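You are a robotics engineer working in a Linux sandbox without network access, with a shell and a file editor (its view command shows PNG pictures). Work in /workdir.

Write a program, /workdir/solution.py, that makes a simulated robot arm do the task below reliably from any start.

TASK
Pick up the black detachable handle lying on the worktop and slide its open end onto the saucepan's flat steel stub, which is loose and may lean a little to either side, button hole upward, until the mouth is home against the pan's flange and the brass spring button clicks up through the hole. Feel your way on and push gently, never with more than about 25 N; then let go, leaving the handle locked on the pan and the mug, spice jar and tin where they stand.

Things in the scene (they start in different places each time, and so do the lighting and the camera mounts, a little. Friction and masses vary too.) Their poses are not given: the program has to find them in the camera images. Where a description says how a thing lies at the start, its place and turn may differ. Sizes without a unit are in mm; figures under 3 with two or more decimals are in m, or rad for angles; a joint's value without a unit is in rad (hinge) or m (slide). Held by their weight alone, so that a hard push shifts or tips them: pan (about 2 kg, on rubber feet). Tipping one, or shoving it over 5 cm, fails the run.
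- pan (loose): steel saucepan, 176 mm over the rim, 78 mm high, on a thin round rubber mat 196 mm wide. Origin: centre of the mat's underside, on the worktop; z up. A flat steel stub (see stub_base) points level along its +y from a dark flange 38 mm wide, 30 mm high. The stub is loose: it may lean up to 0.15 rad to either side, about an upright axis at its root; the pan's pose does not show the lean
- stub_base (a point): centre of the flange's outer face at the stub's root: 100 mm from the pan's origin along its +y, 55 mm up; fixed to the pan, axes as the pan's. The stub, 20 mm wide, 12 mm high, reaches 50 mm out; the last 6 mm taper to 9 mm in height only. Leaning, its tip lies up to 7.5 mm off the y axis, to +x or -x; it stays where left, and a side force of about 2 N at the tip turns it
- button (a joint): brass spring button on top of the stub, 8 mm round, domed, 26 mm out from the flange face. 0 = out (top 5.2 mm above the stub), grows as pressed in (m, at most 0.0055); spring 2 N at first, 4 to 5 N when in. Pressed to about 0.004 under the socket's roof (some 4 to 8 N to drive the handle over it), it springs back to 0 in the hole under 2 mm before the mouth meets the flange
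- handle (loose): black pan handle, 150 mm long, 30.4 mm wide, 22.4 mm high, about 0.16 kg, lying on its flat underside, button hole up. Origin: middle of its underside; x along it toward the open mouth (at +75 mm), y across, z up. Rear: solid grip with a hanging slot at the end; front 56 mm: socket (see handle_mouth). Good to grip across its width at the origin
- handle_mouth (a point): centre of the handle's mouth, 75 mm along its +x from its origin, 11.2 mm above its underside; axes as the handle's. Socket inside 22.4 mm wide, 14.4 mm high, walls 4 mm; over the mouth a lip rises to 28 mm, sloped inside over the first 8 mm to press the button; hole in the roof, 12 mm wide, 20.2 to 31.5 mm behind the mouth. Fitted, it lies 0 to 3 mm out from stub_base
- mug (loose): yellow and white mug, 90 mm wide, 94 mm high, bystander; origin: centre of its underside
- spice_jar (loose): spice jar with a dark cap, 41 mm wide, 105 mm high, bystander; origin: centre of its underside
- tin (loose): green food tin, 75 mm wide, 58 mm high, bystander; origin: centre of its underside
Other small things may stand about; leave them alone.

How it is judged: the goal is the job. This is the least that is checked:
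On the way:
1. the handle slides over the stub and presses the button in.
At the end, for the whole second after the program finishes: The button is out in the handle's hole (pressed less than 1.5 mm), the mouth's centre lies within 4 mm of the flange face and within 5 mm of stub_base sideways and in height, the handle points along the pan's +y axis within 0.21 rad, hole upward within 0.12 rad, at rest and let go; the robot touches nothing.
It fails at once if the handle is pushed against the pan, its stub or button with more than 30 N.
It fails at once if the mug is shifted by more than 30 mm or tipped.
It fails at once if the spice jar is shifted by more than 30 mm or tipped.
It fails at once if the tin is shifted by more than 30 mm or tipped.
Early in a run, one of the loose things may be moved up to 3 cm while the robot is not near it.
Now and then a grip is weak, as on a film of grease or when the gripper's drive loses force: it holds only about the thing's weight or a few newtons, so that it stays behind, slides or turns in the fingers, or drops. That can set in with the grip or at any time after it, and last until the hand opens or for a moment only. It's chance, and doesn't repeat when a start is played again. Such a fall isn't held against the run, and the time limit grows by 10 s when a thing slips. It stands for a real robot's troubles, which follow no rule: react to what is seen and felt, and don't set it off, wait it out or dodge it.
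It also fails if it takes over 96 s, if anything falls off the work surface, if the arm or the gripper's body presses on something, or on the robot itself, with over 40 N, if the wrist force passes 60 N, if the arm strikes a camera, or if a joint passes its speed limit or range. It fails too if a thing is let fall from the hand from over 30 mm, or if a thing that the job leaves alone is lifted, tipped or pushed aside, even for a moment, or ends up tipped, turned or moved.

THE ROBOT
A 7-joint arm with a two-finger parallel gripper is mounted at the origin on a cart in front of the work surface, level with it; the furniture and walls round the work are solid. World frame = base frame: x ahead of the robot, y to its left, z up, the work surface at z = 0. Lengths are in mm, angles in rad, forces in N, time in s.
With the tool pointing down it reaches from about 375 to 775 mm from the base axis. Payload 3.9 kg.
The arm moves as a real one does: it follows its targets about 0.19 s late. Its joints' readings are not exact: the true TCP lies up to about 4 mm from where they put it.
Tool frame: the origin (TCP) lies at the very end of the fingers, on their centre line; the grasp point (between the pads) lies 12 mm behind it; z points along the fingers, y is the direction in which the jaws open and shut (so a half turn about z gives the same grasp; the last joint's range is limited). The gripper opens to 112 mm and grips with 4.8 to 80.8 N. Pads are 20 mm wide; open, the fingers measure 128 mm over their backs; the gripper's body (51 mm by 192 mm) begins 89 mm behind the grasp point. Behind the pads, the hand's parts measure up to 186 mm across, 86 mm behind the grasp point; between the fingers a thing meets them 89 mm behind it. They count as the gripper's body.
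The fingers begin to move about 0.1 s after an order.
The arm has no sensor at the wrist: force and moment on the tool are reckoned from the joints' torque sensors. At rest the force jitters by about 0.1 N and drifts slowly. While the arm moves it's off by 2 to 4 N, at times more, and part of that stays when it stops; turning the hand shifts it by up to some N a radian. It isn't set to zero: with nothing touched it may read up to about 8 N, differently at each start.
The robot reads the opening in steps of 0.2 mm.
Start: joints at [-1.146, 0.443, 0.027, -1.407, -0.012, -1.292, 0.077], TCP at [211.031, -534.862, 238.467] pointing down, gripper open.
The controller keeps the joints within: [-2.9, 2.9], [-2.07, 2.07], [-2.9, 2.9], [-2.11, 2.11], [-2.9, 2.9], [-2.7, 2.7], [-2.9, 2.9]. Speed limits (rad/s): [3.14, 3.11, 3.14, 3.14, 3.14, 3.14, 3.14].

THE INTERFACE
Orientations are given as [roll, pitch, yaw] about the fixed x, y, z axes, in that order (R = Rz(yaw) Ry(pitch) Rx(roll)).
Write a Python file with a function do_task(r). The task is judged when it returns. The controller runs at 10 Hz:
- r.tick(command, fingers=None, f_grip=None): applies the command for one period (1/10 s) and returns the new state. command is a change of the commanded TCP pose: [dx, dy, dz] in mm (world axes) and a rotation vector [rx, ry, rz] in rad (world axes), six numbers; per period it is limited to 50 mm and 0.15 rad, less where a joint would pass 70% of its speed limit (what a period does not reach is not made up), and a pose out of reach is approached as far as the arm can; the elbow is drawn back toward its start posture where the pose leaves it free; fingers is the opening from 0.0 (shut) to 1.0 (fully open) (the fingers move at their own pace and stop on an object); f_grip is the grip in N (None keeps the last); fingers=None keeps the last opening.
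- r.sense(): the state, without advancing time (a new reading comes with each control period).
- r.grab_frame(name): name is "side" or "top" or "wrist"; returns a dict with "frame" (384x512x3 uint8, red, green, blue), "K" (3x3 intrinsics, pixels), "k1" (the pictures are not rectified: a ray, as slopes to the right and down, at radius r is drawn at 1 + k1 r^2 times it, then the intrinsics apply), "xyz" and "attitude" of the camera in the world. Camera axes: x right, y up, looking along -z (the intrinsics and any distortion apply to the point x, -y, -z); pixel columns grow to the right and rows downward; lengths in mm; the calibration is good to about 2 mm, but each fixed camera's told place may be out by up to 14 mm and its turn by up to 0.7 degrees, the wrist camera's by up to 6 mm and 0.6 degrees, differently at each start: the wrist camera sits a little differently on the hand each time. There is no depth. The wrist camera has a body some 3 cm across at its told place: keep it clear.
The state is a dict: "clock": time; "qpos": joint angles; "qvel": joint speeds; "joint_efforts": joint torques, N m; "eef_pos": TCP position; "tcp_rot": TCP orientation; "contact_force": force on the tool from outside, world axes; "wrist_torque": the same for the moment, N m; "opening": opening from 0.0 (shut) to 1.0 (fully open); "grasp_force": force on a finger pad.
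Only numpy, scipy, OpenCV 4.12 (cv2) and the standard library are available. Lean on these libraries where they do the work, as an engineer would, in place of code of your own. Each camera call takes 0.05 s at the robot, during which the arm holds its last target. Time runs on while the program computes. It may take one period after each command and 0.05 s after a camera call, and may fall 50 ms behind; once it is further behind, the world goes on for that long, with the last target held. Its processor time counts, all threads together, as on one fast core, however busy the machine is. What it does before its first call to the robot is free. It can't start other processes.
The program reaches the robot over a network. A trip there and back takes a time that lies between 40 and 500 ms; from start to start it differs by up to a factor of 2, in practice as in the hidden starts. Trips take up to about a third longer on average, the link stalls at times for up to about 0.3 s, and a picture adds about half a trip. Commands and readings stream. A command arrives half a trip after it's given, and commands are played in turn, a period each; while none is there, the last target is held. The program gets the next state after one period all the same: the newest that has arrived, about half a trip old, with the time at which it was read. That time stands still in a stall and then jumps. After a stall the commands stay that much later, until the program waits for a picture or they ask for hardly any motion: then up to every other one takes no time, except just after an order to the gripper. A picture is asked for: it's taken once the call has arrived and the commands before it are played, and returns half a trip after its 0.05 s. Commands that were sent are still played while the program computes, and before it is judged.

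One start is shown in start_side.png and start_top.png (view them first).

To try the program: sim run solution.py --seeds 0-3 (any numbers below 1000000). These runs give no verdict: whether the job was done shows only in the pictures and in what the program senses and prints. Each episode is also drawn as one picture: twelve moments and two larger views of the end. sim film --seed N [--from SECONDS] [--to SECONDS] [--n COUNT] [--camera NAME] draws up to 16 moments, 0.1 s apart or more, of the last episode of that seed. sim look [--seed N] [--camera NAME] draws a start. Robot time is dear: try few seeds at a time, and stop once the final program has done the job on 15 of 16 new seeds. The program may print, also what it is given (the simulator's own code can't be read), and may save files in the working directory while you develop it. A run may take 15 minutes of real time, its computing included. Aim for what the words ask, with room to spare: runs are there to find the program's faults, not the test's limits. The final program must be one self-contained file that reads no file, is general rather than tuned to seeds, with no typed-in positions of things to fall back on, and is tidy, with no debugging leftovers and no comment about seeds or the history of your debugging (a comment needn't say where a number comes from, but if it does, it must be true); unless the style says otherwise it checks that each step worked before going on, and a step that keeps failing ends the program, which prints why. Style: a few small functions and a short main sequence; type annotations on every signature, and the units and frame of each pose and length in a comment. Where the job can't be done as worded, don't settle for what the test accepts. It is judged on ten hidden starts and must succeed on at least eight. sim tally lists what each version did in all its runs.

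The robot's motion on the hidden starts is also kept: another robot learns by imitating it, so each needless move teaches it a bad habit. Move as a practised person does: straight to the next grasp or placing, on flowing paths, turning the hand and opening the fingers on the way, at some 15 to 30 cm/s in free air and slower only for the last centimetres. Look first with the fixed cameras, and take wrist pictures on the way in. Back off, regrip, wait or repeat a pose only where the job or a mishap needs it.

View /workdir/start_side.png

View /workdir/start_top.png

```bash
cd /workdir; ls -la; sim --help; sim run --help; sim look --help; sim film --help; python3 -V; nproc
```

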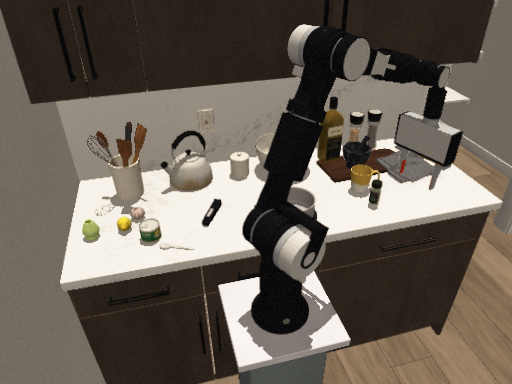

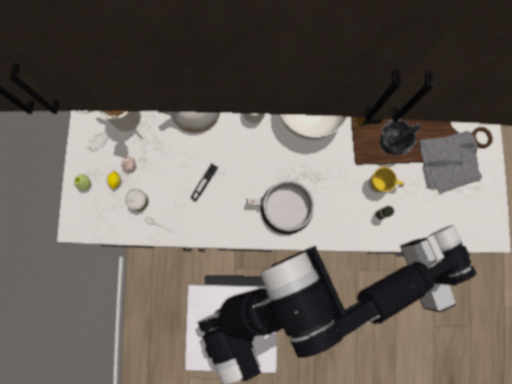

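```text
total 572
drwxr-xr-x  3 agent agent   4096 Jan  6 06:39 .
drwxr-xr-x 23 root  root    4096 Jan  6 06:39 ..
drwxr-xr-x  2 agent agent   4096 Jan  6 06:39 pics
-rw-r--r--  1 agent agent 319948 Jan  1  1970 start_side.png
-rw-r--r--  1 agent agent 248039 Jan  1  1970 start_top.png
usage: sim [-h] {run,look,film,tally} ...

positional arguments:
  {run,look,film,tally}

options:
  -h, --help            show this help message and exit
usage: sim run [-h] [--seeds SEEDS] [--film] program

positional arguments:
  program

options:
  -h, --help     show this help message and exit
  --seeds SEEDS
  --film
usage: sim look [-h] [--seed SEED] [--camera CAMERA]

options:
  -h, --help       show this help message and exit
  --seed SEED
  --camera CAMERA
usage: sim film [-h] [--seed SEED] [--from START] [--to STOP] [--n N]
                [--camera CAMERA]

options:
  -h, --help       show this help message and exit
  --seed SEED
  --from START
  --to STOP
  --n N
  --camera CAMERA
Python 3.13.15
4
```

```bash
cd /workdir; for s in 0 1 2 3 4 5 6 7; do sim look --seed $s --camera top; done; sim look --seed 0 --camera wrist; sim look --seed 1; ls pics; sim tally; python3 -c "import cv2,scipy,numpy;print(cv2.__version__,scipy.__version__,numpy.__version__)"; python3 -c "import matplotlib"
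```

```text
picture: /workdir/pics/look_1.png
picture: /workdir/pics/look_2.png
picture: /workdir/pics/look_3.png
picture: /workdir/pics/look_4.png
picture: /workdir/pics/look_5.png
picture: /workdir/pics/look_6.png
picture: /workdir/pics/look_7.png
picture: /workdir/pics/look_8.png
picture: /workdir/pics/look_9.png
picture: /workdir/pics/look_10.png
look_1.png
look_10.png
look_2.png
look_3.png
look_4.png
look_5.png
look_6.png
look_7.png
look_8.png
look_9.png
no runs yet
4.12.0 1.16.1 2.3.5
Traceback (most recent call last):
  File "<string>", line 1, in <module>
    import matplotlib
ModuleNotFoundError: No module named 'matplotlib'
```

```bash
cd /workdir; python3 -c "
import cv2,numpy as np
ims=[cv2.imread(f'pics/look_{i}.png') for i in range(1,11)]
print([i.shape for i in ims])
c=[cv2.resize(i[80:290,40:512],None,fx=2,fy=2,interpolation=cv2.INTER_CUBIC) for i in ims[:8]]
cv2.imwrite('m.png',np.vstack([np.hstack(c[i:i+2]) for i in range(0,8,2)]))
"
```

View /workdir/m.png

View /workdir/pics/look_9.png

View /workdir/pics/look_10.png

```text
[(384, 512, 3), (384, 512, 3), (384, 512, 3), (384, 512, 3), (384, 512, 3), (384, 512, 3), (384, 512, 3), (384, 512, 3), (384, 512, 3), (384, 512, 3)]
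```

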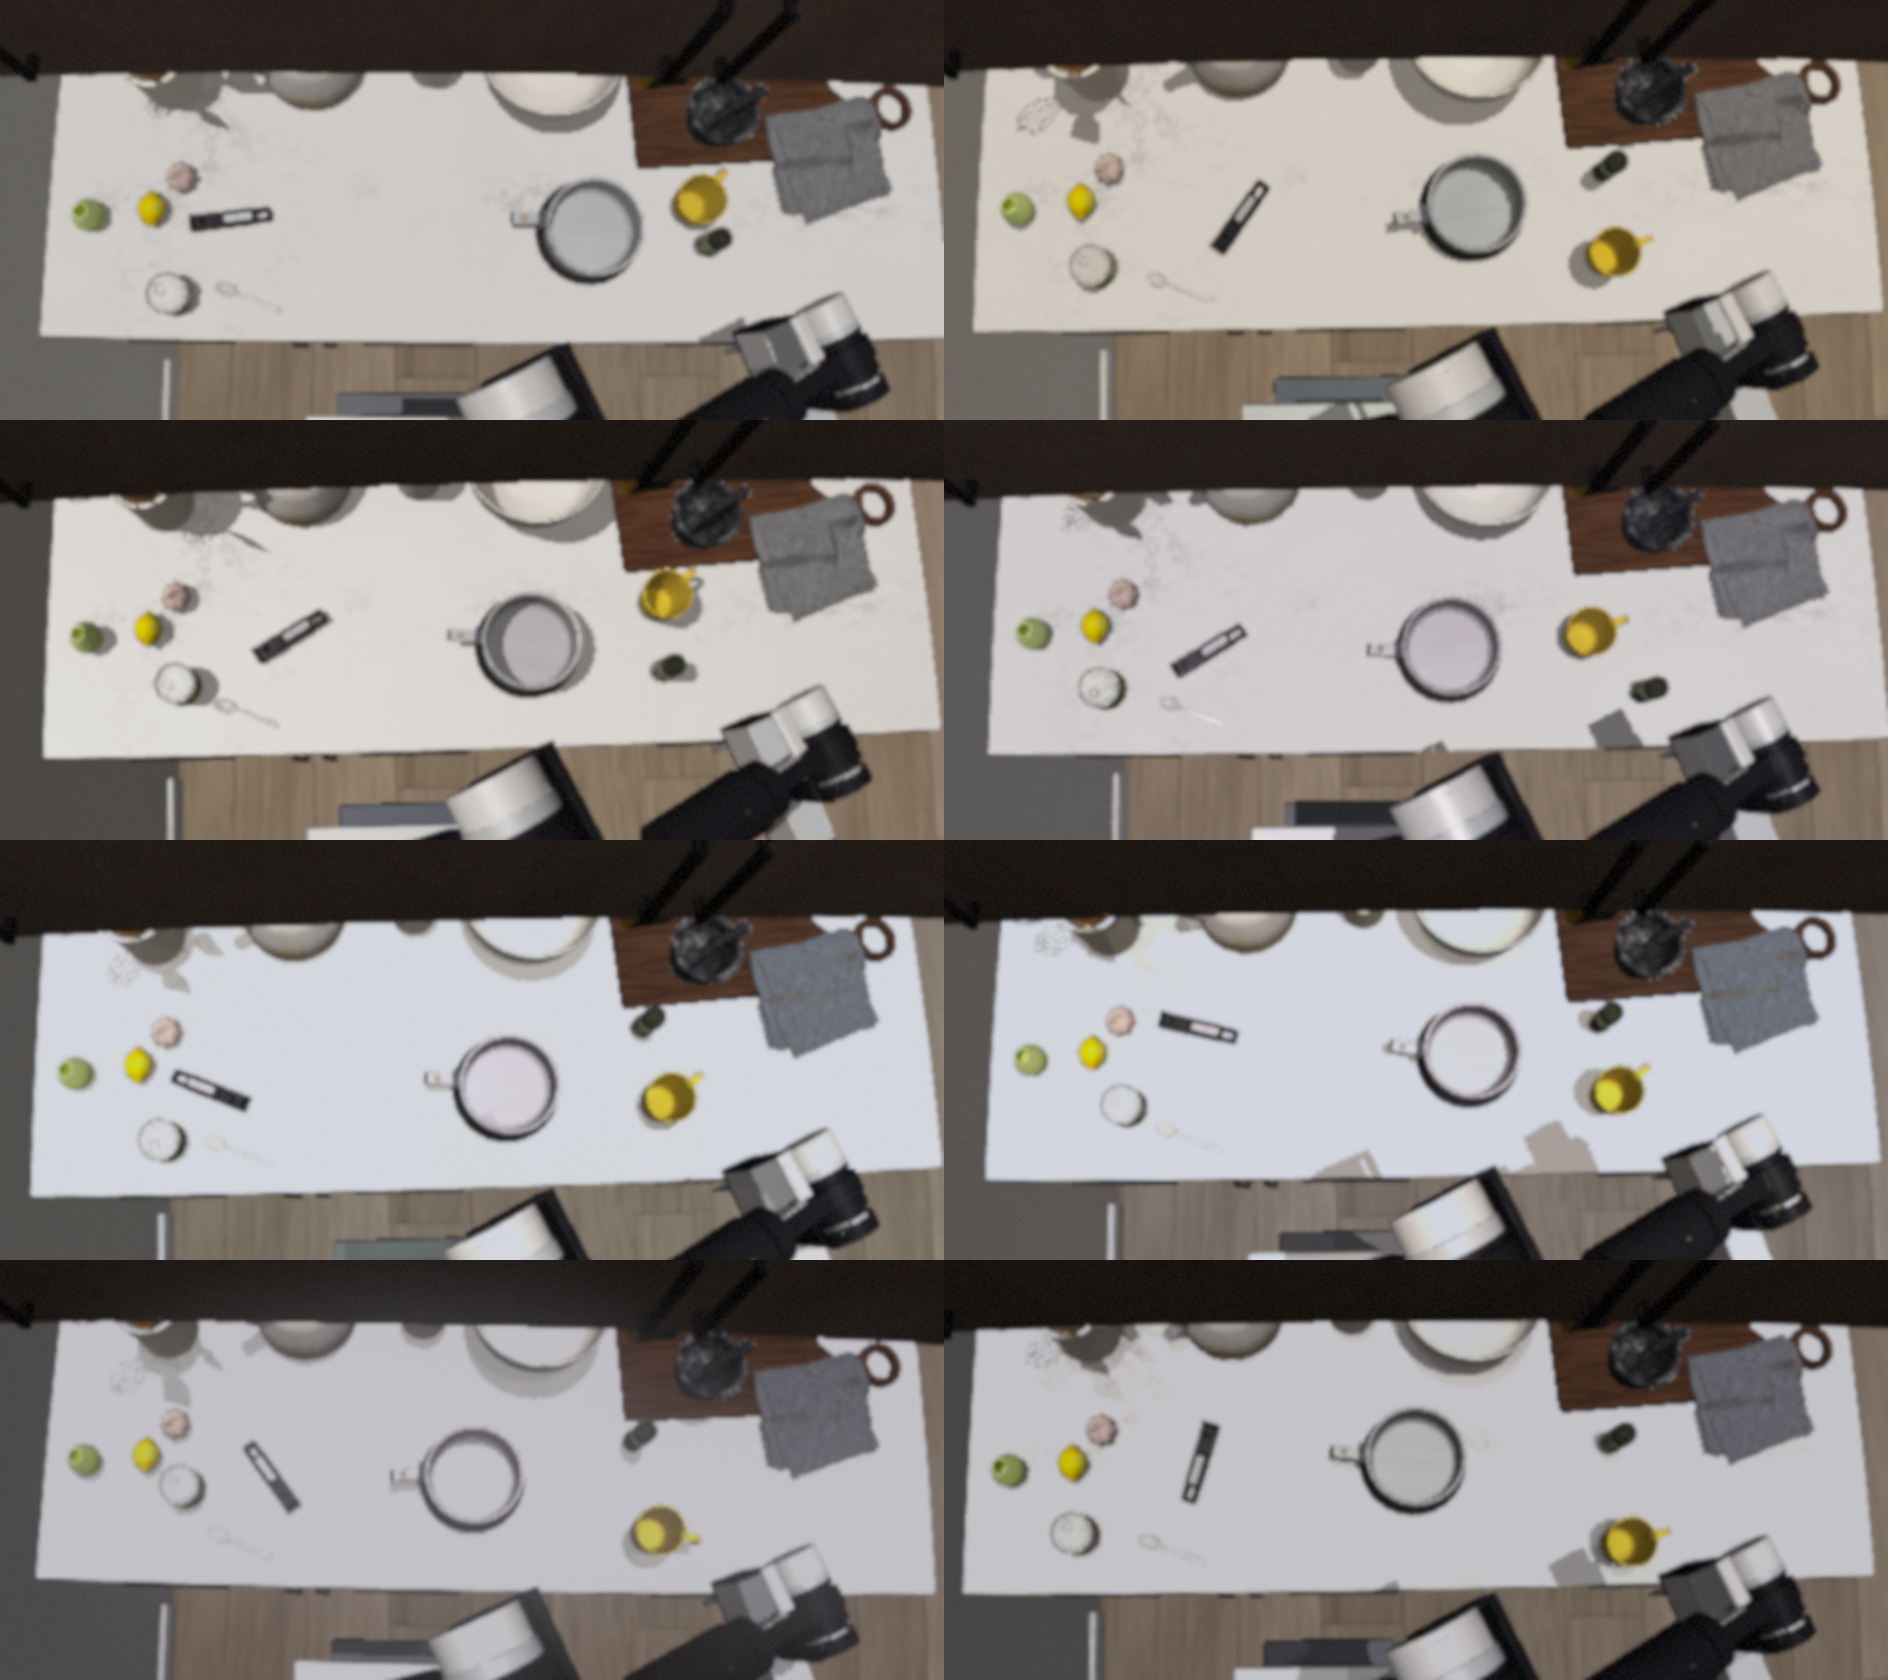

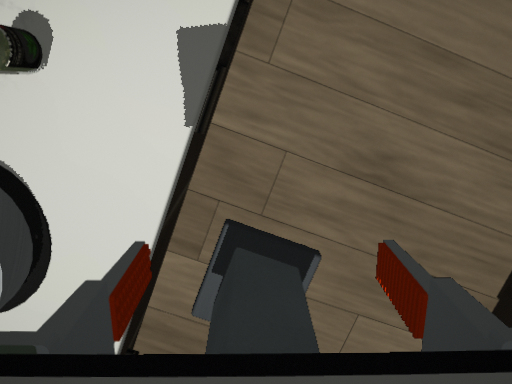

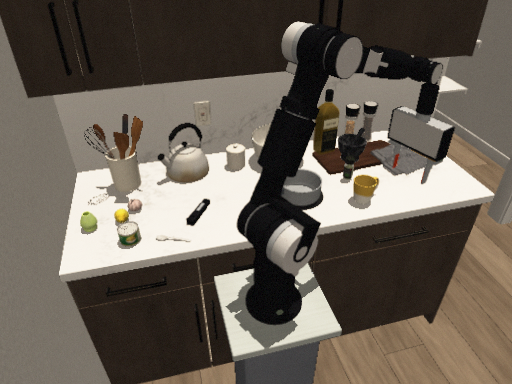

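```bash
cd /workdir; mkdir -p dev data; cat > dev/p0.py <<'E'
import numpy as np, pickle, time
def do_task(r):
    np.set_printoptions(precision=4,suppress=True)
    s=r.sense(); print(s)
    out={}
    for n in ("top","side","wrist"):
        f=r.grab_frame(n); out[n]=f
        print(n,{k:v for k,v in f.items() if k!='frame'}, r.sense()['clock'])
    out['s']=s
    pickle.dump(out,open(f'/workdir/data/p0_{int(time.time()*1000)}.pkl','wb'))
    for i in range(5):
        s=r.tick([0]*6); print(s['clock'],s['contact_force'],s['eef_pos'])
E
sim run dev/p0.py --seeds 0; ls data pics
```

```text
seed 0: ran (2.97 s)
  peaks (forces smoothed over 0.04 s; joint_speed as a share of its limit): {'wrist_N': 0.02, 'joint_speed': 0.0}
  printed:
    {'clock': 0.0, 'qpos': array([-1.1461,  0.4435,  0.0275, -1.408 , -0.0121, -1.2916,  0.077 ]), 'qvel': array([-0.0033, -0.0013, -0.0027, -0.0005,  0.0017,  0.0067,  0.0004]), 'joint_efforts': array([ -1.3859, -34.2903,  -2.7452,  14.1548,  -1.4047,   0.2   ,
             0.0832]), 'eef_pos': array([ 210.9563, -534.4997,  237.8362]), 'tcp_rot': array([-3.1415,  0.0014, -1.1949]), 'contact_force': array([ 1.8427,  1.5037, -2.3887]), 'wrist_torque': array([ 0.244 , -0.2018,  0.0604]), 'grasp_force': 0.0, 'opening': 1.0000089206066012}
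    top {'K': array([[415.852 ,   0.    , 246.5472],
           [  0.    , 415.852 , 192.9832],
           [  0.    ,   0.    ,   1.    ]]), 'k1': -0.14401591685033782, 'xyz': array([ 253.8964,  -26.503 , 1501.0692]), 'attitude': array([ 0.1627, -0.0014, -1.5739])} 0.2417
    side {'K': array([[397.4986,   0.    , 254.8122],
           [  0.    , 397.4986, 195.9355],
           [  0.    ,   0.    ,   1.    ]]), 'k1': -0.04793395179202533, 'xyz': array([-762.6165,  238.9824,  944.3541]), 'attitude': array([ 0.9542,  0.018 , -1.8189])} 0.6
    wrist {'K': array([[411.1246,   0.    , 254.0962],
           [  0.    , 411.1246, 194.391 ],
           [  0.    ,   0.    ,   1.    ]]), 'k1': -0.029737336786693012, 'xyz': array([ 244.3282, -608.9728,  427.6872]), 'attitude': array([-0.2682,  0.0014, -2.7668])} 0.925
    1.0333 [ 1.9345  1.4365 -2.3536] [ 210.9643 -534.5141  237.8361]
    1.1417 [ 1.9365  1.4008 -2.4426] [ 210.9404 -534.5063  237.8165]
    1.2167 [ 1.9322  1.4327 -2.3839] [ 210.9658 -534.4995  237.8311]
    1.3417 [ 2.0318  1.3495 -2.4243] [ 210.9567 -534.5134  237.8369]
    1.4167 [ 1.9504  1.4619 -2.3447] [ 210.9508 -534.5155  237.8291]
seed 0 drawn, picture: /workdir/pics/film_1_0.png
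1 run
data:
p0_1799217681066.pkl

pics:
film_1_0.png
look_1.png
look_10.png
look_2.png
look_3.png
look_4.png
look_5.png
look_6.png
look_7.png
look_8.png
look_9.png
```

```bash
cd /workdir; cat > dev/lib.py <<'E'
import numpy as np, cv2, pickle
from scipy.spatial.transform import Rotation as Ro
def R_(a): return Ro.from_euler('xyz',a).as_matrix()
def project(f,P):
    c=(np.asarray(P,float)-f['xyz'])@R_(f['attitude'])
    s=np.stack([c[...,0],-c[...,1]],-1)/-c[...,2:]
    s=s*(1+f['k1']*(s**2).sum(-1,keepdims=True))
    return s*[f['K'][0,0],f['K'][1,1]]+f['K'][:2,2]
def ortho(f,z,x0,x1,y0,y1,res):
    X,Y=np.meshgrid(np.arange(x1,x0,-res),np.arange(y1,y0,-res),indexing='ij')
    uv=project(f,np.stack([X,Y,np.full_like(X,z)],-1)).astype(np.float32)
    return cv2.remap(f['frame'],uv[...,0],uv[...,1],cv2.INTER_CUBIC)
E
python3 -c "
import sys,glob;sys.path.insert(0,'dev')
from lib import *
d=pickle.load(open(glob.glob('data/p0*')[0],'rb'))
o=[ortho(d['top'],20,250,850,-700,700,1.),ortho(d['side'],10,250,850,-700,700,1.)]
for im in o:
  for x in range(300,850,100): cv2.line(im,(0,850-x),(1400,850-x),(255,0,0),1); cv2.putText(im,str(x),(0,850-x),0,.5,(255,0,0))
  for y in range(-600,700,100): cv2.line(im,(700-y,0),(700-y,600),(255,0,0),1); cv2.putText(im,str(y),(700-y,590),0,.5,(255,0,0))
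cv2.imwrite('m.png',np.vstack(o)[...,::-1])
s=d['s'];T=R_(s['tcp_rot']);print(T.T@(d['wrist']['xyz']-s['eef_pos']),T.T@R_(d['wrist']['attitude']))
"
```

View /workdir/m.png

```text
[  81.25195247   -3.71939635 -189.9673778 ] [[-1.05502465e-03  9.64624155e-01  2.63626870e-01]
 [ 9.99998617e-01  6.78764836e-04  1.51832110e-03]
 [ 1.28566856e-03  2.63628107e-01 -9.64623537e-01]]
```

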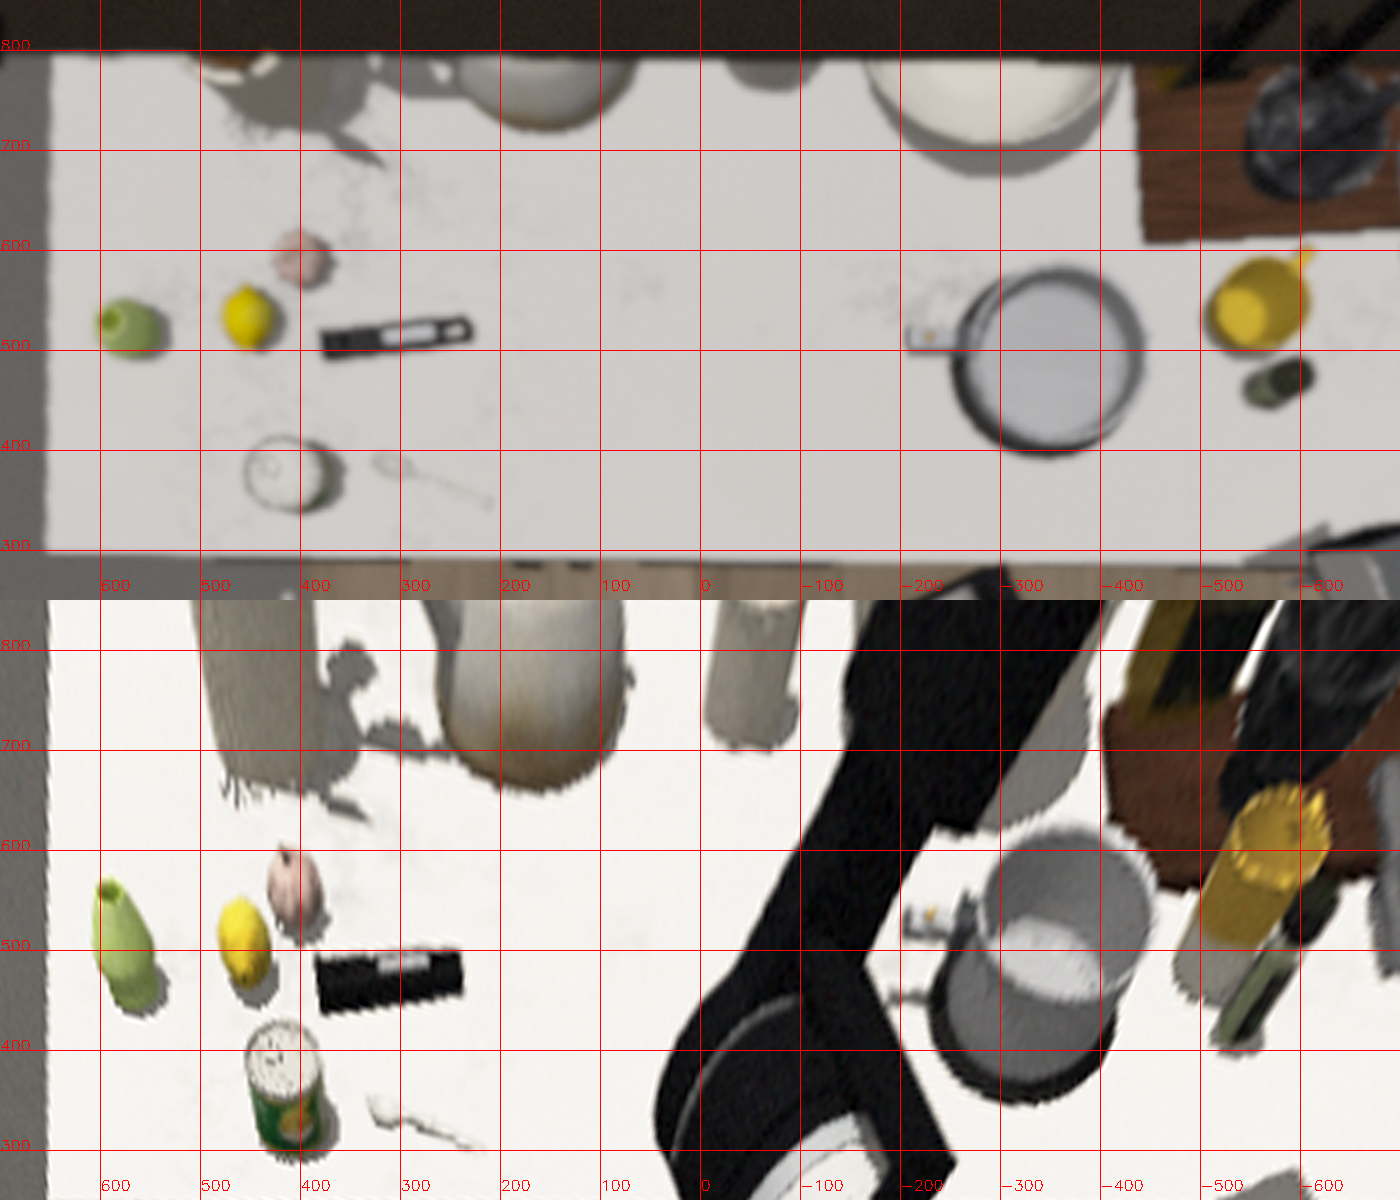

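```bash
cd /workdir; cat > dev/p1.py <<'E'
import numpy as np, pickle, time
from scipy.spatial.transform import Rotation as Ro
def do_task(r):
    np.set_printoptions(precision=3,suppress=True,linewidth=200)
    s=r.sense(); cur=np.array([*s['eef_pos'],s['tcp_rot'][2]]); log=[]; pics=[]
    def go(t,fing=None,v=25,w=.12):
        nonlocal cur
        t=np.array(t,float); d=t-cur; n=int(max(np.linalg.norm(d[:3])/v,abs(d[3])/w)*1.5)+2
        u=np.linspace(0,1,n+1); u=3*u**2-2*u**3
        for k in np.diff(u):
            cur=cur+d*k
            s=r.tick([*(d[:3]*k),0,0,d[3]*k],fingers=fing); log.append((cur.copy(),s))
    def wait(n,**k):
        for i in range(n): s=r.tick([0]*6,**k); log.append((cur.copy(),s))
        return s
    def pic():
        f=r.grab_frame('wrist'); s=r.sense(); pics.append((f,s)); s=wait(4); f=r.grab_frame('wrist'); pics.append((f,s))
        print(cur,s['eef_pos'],s['tcp_rot'],s['qpos'],s['contact_force'],s['opening'],s['grasp_force'])
    go([500,-170,200,-1.45],.55); pic()
    go([505,-130,110,-1.45]); pic()
    go([510,-90,52,-1.45]); pic()
    go([510,100,150,-2.2]); pic()
    go([510,250,150,-2.55]); pic()
    go([510,250,150,-2.9]); pic()
    go([510,250,150,-2.2]); pic()
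    go([505,303,140,1.66]); pic()
    go([505,303,80,1.66]); pic()
    pickle.dump((log,pics),open('/workdir/data/p1.pkl','wb'))
E
sim run dev/p1.py --seeds 0; python3 -c "
import sys,glob;sys.path.insert(0,'dev')
from lib import *
log,p=pickle.load(open('data/p1.pkl','rb'))
ims=[f['frame'] for f,s in p[1::2]]
cv2.imwrite('m.png',np.vstack([np.hstack(ims[i:i+3]) for i in (0,3,6)])[...,::-1])
"
```

View /workdir/m.png

```text
seed 0: ran (25.28 s)
  peaks (forces smoothed over 0.04 s; joint_speed as a share of its limit): {'wrist_N': 1.17, 'joint_speed': 0.42}
  printed:
    [ 500.   -170.    200.     -1.45] [ 500.674 -169.479  200.582] [-3.141  0.001 -1.449] [-0.316  0.366  0.084 -1.624 -0.032 -1.152  1.224] [ 1.683  1.529 -2.833] 0.5496877787689562 0.0
    [ 505.   -130.    110.     -1.45] [ 505.25  -130.575  111.113] [-3.141 -0.    -1.451] [-0.212  0.457  0.045 -1.752 -0.025 -0.932  1.294] [ 1.921  0.265 -2.424] 0.5496877787689562 0.0
    [510.   -90.    52.    -1.45] [510.197 -90.61   52.952] [-3.141 -0.    -1.451] [-0.117  0.538  0.022 -1.81  -0.016 -0.793  1.363] [ 1.44   2.488 -3.229] 0.5496877787689562 0.0
    [510.  100.  150.   -2.2] [509.929  99.541 150.146] [ 3.141  0.    -2.201] [ 0.357  0.442 -0.124 -1.675  0.063 -1.029  2.414] [ 5.66  -3.715 -3.64 ] 0.5496877787689562 0.0
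    [510.   250.   150.    -2.55] [510.152 248.888 151.309] [ 3.141  0.001 -2.55 ] [ 0.759  0.602 -0.374 -1.473  0.234 -1.11   2.891] [ 7.656 -3.949 -3.301] 0.5496877787689562 0.0
    [510.  250.  150.   -2.9] [510.077 249.77  150.954] [ 3.14   0.    -2.895] [ 1.014  0.891 -0.985 -1.359  0.744 -1.278  2.891] [ 3.924 -6.344 -2.996] 0.5496877787689562 0.0
    [510.  250.  150.   -2.2] [510.105 249.539 150.285] [-3.141 -0.002 -2.2  ] [ 0.917  0.732 -0.687 -1.408  0.477 -1.172  2.371] [ 6.974 -2.025 -3.677] 0.5496877787689562 0.0
    [505.   303.   140.     1.66] [505.058 302.751 140.681] [ 3.141 -0.     1.66 ] [ 0.41   0.512  0.287 -1.569 -0.158 -1.084 -0.924] [-2.246 -8.271 -3.899] 0.5496877787689562 0.0
    [505.   303.    80.     1.66] [505.247 302.803  81.309] [ 3.141 -0.001  1.66 ] [ 0.472  0.589  0.197 -1.612 -0.134 -0.953 -0.946] [-3.527 -9.149 -3.112] 0.5496877787689562 0.0
seed 0 drawn, picture: /workdir/pics/film_2_0.png
1 run
```

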